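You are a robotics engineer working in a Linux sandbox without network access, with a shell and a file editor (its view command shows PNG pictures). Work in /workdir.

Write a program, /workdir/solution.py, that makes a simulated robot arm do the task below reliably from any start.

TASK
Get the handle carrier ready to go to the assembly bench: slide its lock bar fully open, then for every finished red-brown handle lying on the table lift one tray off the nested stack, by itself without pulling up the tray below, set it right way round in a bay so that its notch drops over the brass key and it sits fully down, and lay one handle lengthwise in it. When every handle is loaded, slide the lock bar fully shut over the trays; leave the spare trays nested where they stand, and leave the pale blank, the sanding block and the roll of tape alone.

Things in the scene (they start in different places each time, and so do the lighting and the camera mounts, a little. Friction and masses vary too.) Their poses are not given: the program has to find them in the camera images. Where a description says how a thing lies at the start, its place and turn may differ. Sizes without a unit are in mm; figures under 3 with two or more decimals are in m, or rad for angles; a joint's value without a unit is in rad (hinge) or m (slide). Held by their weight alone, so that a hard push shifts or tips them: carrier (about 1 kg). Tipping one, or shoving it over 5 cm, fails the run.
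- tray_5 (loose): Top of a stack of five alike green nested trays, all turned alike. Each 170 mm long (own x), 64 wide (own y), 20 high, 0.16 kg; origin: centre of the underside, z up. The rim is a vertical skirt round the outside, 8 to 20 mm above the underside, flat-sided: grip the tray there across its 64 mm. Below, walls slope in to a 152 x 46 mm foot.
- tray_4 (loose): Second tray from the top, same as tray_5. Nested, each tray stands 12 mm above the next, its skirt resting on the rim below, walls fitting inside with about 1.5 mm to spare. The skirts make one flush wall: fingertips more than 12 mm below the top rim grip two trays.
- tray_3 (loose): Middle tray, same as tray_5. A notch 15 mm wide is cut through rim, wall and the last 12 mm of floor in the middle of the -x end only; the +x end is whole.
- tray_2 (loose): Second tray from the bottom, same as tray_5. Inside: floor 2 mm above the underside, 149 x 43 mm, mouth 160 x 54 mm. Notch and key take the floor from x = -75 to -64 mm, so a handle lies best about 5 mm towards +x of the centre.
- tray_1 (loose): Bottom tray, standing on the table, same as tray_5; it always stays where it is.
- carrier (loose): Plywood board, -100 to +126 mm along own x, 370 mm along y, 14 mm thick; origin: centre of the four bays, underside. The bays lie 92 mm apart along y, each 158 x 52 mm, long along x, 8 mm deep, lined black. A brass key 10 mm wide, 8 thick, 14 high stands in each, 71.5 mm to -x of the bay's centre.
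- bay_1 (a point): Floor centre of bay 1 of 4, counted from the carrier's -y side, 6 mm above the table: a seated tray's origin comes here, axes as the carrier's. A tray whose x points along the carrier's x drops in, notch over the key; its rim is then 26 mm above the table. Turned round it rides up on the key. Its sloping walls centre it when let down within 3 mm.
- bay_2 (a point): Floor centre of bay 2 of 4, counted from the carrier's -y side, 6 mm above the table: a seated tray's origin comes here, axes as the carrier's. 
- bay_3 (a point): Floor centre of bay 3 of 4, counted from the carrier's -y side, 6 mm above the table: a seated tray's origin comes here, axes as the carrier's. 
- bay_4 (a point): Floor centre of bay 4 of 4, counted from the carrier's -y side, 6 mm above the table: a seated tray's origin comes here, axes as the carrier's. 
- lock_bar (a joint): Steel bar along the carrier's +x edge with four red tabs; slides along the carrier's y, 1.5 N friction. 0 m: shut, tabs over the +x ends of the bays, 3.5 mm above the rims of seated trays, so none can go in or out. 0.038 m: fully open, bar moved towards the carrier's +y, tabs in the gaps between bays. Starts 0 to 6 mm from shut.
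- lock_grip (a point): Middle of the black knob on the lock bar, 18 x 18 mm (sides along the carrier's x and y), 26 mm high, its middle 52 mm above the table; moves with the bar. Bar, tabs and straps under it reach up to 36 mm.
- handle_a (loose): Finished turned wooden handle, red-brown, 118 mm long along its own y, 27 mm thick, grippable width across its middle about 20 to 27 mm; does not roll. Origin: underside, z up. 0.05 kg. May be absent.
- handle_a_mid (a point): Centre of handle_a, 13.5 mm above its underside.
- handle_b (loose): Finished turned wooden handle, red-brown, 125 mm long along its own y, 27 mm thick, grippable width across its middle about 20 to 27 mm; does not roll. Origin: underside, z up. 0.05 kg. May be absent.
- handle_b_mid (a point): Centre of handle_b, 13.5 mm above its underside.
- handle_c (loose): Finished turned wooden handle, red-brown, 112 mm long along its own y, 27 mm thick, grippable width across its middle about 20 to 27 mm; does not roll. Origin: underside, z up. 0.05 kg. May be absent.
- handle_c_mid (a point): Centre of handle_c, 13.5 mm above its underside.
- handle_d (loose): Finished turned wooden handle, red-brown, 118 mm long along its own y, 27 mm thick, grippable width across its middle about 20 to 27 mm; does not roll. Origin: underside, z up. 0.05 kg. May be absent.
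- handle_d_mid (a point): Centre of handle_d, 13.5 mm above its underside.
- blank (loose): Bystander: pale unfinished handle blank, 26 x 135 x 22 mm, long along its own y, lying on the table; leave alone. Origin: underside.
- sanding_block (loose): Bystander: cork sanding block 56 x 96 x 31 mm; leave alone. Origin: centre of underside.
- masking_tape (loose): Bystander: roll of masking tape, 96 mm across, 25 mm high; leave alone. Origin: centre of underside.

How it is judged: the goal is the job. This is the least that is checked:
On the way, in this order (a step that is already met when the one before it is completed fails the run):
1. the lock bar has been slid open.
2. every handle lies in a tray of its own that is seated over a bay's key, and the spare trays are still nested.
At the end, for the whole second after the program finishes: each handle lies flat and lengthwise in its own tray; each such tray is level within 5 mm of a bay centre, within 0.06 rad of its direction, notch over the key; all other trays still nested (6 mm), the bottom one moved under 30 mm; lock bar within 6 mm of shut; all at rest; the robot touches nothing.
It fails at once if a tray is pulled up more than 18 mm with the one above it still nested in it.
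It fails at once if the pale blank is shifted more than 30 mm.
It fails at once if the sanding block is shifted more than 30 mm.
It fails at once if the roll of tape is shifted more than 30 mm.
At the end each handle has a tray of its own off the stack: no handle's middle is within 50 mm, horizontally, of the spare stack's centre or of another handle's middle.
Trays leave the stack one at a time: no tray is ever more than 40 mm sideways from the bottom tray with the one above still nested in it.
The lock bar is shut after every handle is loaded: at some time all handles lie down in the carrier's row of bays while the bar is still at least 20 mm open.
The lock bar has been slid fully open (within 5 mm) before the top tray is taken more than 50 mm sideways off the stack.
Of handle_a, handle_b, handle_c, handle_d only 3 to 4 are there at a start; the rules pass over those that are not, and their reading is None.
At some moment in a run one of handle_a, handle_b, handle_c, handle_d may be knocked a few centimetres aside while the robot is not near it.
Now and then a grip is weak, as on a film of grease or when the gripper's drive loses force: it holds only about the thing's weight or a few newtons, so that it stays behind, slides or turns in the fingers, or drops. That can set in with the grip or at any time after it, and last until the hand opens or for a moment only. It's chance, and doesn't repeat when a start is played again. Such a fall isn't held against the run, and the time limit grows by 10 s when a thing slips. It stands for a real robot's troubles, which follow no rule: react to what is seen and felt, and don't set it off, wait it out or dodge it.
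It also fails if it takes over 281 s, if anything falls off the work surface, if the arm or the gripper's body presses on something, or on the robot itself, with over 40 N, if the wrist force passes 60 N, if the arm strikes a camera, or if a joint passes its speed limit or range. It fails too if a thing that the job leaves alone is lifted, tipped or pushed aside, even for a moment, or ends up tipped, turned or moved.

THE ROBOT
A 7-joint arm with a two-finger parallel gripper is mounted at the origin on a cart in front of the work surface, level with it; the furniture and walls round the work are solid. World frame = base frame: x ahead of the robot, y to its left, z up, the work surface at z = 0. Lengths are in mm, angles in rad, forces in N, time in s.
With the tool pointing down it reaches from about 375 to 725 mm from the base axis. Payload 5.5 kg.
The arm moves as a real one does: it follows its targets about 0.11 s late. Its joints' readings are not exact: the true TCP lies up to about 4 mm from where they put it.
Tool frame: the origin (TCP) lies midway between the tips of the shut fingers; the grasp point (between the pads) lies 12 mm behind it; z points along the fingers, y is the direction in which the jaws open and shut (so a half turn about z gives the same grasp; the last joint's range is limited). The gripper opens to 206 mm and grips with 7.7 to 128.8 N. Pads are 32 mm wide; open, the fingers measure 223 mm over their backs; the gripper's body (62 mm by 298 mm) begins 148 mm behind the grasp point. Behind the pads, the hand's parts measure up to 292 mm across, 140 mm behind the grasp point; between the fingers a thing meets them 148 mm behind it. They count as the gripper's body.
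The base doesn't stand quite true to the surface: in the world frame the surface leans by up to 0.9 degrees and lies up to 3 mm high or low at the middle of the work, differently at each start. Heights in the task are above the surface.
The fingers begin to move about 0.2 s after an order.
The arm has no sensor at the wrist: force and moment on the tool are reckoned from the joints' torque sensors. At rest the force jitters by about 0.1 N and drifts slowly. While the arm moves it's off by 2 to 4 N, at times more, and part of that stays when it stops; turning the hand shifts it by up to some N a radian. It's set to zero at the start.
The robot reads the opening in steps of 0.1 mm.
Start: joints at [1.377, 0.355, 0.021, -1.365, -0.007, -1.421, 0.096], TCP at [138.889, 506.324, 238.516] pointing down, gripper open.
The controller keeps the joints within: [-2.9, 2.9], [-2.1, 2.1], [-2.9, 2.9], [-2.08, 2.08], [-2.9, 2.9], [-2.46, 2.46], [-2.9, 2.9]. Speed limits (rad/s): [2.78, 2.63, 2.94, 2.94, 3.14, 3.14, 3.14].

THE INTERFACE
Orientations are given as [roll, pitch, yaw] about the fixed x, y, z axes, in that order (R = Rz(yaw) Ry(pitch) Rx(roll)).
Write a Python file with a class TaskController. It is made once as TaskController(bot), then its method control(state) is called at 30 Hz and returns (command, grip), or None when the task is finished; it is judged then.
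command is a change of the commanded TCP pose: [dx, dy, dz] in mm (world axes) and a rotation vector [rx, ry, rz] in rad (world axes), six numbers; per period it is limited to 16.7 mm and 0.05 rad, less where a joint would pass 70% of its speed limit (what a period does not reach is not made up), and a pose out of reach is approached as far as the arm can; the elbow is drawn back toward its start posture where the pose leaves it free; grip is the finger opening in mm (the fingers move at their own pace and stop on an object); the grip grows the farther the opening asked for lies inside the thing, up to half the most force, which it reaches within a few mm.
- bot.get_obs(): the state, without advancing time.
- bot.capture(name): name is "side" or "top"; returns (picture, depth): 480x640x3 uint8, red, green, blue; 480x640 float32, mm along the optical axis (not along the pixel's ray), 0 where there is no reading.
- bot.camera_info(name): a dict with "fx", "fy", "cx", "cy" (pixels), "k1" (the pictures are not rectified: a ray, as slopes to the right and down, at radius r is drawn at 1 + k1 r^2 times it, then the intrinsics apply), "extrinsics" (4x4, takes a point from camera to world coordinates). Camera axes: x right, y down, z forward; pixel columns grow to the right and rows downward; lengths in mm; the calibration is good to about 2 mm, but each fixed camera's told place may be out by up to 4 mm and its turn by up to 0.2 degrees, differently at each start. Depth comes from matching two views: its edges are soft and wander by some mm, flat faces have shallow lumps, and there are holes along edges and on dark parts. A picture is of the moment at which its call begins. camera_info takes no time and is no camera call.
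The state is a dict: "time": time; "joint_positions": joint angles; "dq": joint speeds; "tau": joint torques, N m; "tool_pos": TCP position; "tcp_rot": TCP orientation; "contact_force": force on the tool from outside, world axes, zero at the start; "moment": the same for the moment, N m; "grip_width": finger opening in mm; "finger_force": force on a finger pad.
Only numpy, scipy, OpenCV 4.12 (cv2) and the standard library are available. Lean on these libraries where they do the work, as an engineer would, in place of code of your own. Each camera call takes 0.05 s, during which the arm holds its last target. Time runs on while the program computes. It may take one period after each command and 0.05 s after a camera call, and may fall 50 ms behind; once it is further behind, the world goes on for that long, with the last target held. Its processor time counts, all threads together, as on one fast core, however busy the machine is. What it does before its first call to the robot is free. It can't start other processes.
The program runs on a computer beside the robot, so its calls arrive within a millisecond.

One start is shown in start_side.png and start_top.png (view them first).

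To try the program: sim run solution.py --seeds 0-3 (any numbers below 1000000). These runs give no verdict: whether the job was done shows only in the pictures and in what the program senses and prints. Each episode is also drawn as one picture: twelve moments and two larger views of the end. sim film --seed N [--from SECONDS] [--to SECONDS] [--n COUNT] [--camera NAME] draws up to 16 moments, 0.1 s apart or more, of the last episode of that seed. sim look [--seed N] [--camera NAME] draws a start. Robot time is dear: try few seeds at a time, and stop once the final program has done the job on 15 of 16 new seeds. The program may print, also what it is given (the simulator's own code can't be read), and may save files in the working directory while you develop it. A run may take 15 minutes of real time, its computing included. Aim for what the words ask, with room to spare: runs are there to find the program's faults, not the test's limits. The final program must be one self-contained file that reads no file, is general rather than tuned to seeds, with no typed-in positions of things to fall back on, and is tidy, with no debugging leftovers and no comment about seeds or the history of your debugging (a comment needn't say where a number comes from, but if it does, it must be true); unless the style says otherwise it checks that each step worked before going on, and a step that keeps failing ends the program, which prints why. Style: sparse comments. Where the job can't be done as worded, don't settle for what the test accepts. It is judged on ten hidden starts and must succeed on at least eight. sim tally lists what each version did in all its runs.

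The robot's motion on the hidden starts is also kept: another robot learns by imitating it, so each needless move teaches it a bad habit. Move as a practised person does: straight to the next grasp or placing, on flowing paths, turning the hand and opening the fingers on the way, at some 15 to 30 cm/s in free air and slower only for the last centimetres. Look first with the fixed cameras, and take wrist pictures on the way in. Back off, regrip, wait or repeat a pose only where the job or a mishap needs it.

View /workdir/start_side.png

View /workdir/start_top.png

```bash
cd /workdir; ls -la; sim --help; sim run --help; sim look --help; nproc; python3 -V
```

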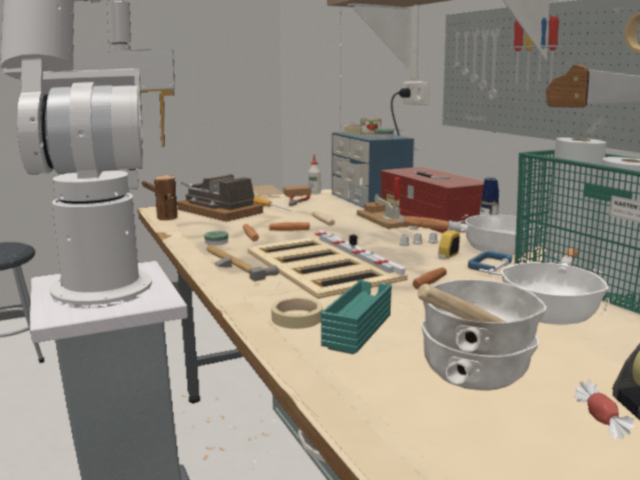

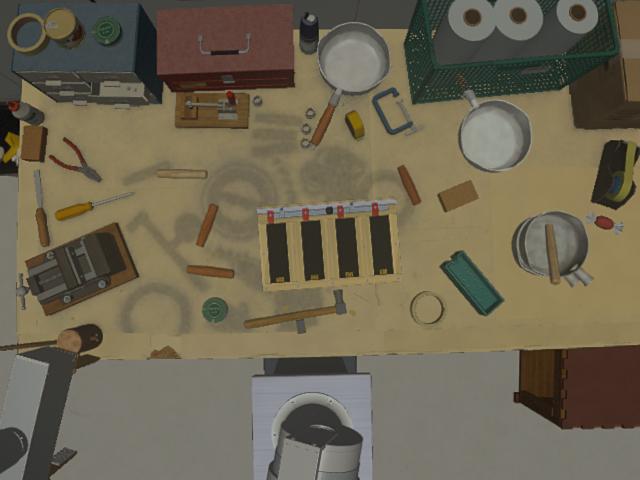

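```text
total 796
drwxr-xr-x  3 agent agent   4096 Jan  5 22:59 .
drwxr-xr-x 23 root  root    4096 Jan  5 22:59 ..
drwxr-xr-x  2 agent agent   4096 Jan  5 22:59 pics
-rw-r--r--  1 agent agent 393595 Jan  1  1970 start_side.png
-rw-r--r--  1 agent agent 402719 Jan  1  1970 start_top.png
usage: sim [-h] {run,look,film,tally} ...

positional arguments:
  {run,look,film,tally}

options:
  -h, --help            show this help message and exit
usage: sim run [-h] [--seeds SEEDS] [--film] program

positional arguments:
  program

options:
  -h, --help     show this help message and exit
  --seeds SEEDS
  --film
usage: sim look [-h] [--seed SEED] [--camera CAMERA]

options:
  -h, --help       show this help message and exit
  --seed SEED
  --camera CAMERA
4
Python 3.13.15
```

```bash
cd /workdir; ls -la . pics; mkdir -p data; cat > dump.py <<'E'
import numpy as np, pickle, time, os
class TaskController:
    def __init__(s,bot):
        s.bot=bot
    def control(s,st):
        b=s.bot
        d={'st':st}
        for c in('top','side'):
            d[c]=[b.capture(c) for i in range(4)]; d[c+'_info']=b.camera_info(c)
        n=len(os.listdir('data'))
        fn='data/d_%d.pkl'%time.time_ns()
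        pickle.dump(d,open(fn,'wb'))
        print(fn); print(st); print(d['top_info'],d['side_info'])
        return None
E
time sim run dump.py --seeds 0-1; ls data pics; sim tally
```

```text
.:
total 796
drwxr-xr-x  3 agent agent   4096 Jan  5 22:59 .
drwxr-xr-x 23 root  root    4096 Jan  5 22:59 ..
drwxr-xr-x  2 agent agent   4096 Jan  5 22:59 pics
-rw-r--r--  1 agent agent 393595 Jan  1  1970 start_side.png
-rw-r--r--  1 agent agent 402719 Jan  1  1970 start_top.png

pics:
total 8
drwxr-xr-x 2 agent agent 4096 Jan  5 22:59 .
drwxr-xr-x 3 agent agent 4096 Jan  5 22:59 ..
seed 0: ran (1.7 s)
  peaks (forces smoothed over 0.04 s; joint_speed as a share of its limit): {'wrist_N': 0.09, 'joint_speed': 0.0}
  printed:
    data/d_1799213721519756594.pkl
    {'time': 0.0, 'joint_positions': array([ 1.37749412,  0.35517508,  0.02127133, -1.36592238, -0.00733131,
           -1.42151418,  0.09551078]), 'dq': array([-7.22607914e-04, -4.11113398e-04, -6.55564328e-04, -2.39499079e-04,
            1.82448096e-04,  1.36551433e-03,  7.83778456e-05]), 'tau': array([-1.47074063e-02, -7.42967317e+01, -3.76532110e+00,  3.78149324e+01,
           -2.18410484e+00, -1.99816132e-02,  2.11489178e-02]), 'tool_pos': array([138.75216935, 505.93980845, 238.10312742]), 'tcp_rot': array([-3.14153510e+00,  9.50903933e-04,  1.30302472e+00]), 'contact_force': array([0., 0., 0.]), 'moment': array([-0.0016267 , -0.00105221, -0.00244682]), 'finger_force': 0.0, 'grip_width': 205.547}
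    {'fx': 513.641567010787, 'fy': 513.641567010787, 'cx': 314.5905648258118, 'cy': 240.8490263801687, 'k1': -0.08705633610897834, 'extrinsics': array([[ 4.10085841e-03, -9.97103811e-01,  7.59419024e-02,
             4.21512056e+02],
           [-9.99970256e-01, -3.59284915e-03,  6.82485998e-03,
            -5.20139452e+00],
           [-6.53224609e-03, -7.59676314e-02, -9.97088887e-01,
             1.37561022e+03],
           [ 0.00000000e+00,  0.00000000e+00,  0.00000000e+00,
             1.00000000e+00]])} {'fx': 577.1893087210287, 'fy': 577.1893087210287, 'cx': 313.0072267848415, 'cy': 241.08243245405004, 'k1': -0.16538950979636216, 'extrinsics': array([[ 8.90435157e-01, -1.29097199e-01,  4.36416251e-01,
            -9.48093834e+01],
           [-4.54401810e-01, -1.98709544e-01,  8.68351031e-01,
            -1.22023988e+03],
           [-2.53816118e-02, -9.71518621e-01, -2.35599965e-01,
             3.92566980e+02],
           [ 0.00000000e+00,  0.00000000e+00,  0.00000000e+00,
             1.00000000e+00]])}
seed 1: ran (1.7 s)
  peaks (forces smoothed over 0.04 s; joint_speed as a share of its limit): {'wrist_N': 0.09, 'joint_speed': 0.0}
  printed:
    data/d_1799213721478622184.pkl
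    {'time': 0.0, 'joint_positions': array([ 1.37751028,  0.35517722,  0.0212651 , -1.36593231, -0.00732685,
           -1.42149858,  0.09549703]), 'dq': array([-6.55068779e-04,  4.13847248e-06,  7.99931125e-04,  6.92241971e-04,
            6.75051869e-04,  7.91615533e-04,  2.71274867e-04]), 'tau': array([-8.69315457e-01, -7.31889957e+01, -3.96162558e+00,  3.80040512e+01,
           -2.66467714e+00,  6.99040873e-02,  2.09654333e-02]), 'tool_pos': array([138.74528499, 505.94283557, 238.09843568]), 'tcp_rot': array([-3.14153247e+00,  9.47657762e-04,  1.30304818e+00]), 'contact_force': array([0., 0., 0.]), 'moment': array([ 0.00241454, -0.00552436,  0.00163444]), 'finger_force': 0.0, 'grip_width': 205.547}
    {'fx': 513.641567010787, 'fy': 513.641567010787, 'cx': 314.5905648258118, 'cy': 240.8490263801687, 'k1': -0.08705633610897834, 'extrinsics': array([[-1.92757746e-02, -9.99051445e-01,  3.90468285e-02,
             4.40424933e+02],
           [-9.99782389e-01,  1.89488978e-02, -8.72429942e-03,
            -4.03674260e+00],
           [ 7.97612958e-03, -3.92064991e-02, -9.99199295e-01,
             1.37076847e+03],
           [ 0.00000000e+00,  0.00000000e+00,  0.00000000e+00,
             1.00000000e+00]])} {'fx': 577.1893087210287, 'fy': 577.1893087210287, 'cx': 313.0072267848415, 'cy': 241.08243245405004, 'k1': -0.16538950979636216, 'extrinsics': array([[ 8.95139383e-01, -1.42211314e-01,  4.22494293e-01,
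            -7.20769809e+01],
           [-4.45304745e-01, -2.41208460e-01,  8.62277312e-01,
            -1.21137048e+03],
           [-2.07163917e-02, -9.59997094e-01, -2.79242565e-01,
             4.30907748e+02],
           [ 0.00000000e+00,  0.00000000e+00,  0.00000000e+00,
             1.00000000e+00]])}
2 run
data:
d_1799213721478622184.pkl
d_1799213721519756594.pkl

pics:
version 1, dump.py: 2 runs, on seeds 0-1; peak wrist force 0 N, highest fall 0 mm, largest shift of a thing to be left alone 0 mm
The program as it stands hasn't run.

real	0m7.151s
user	0m0.019s
sys	0m0.005s
```

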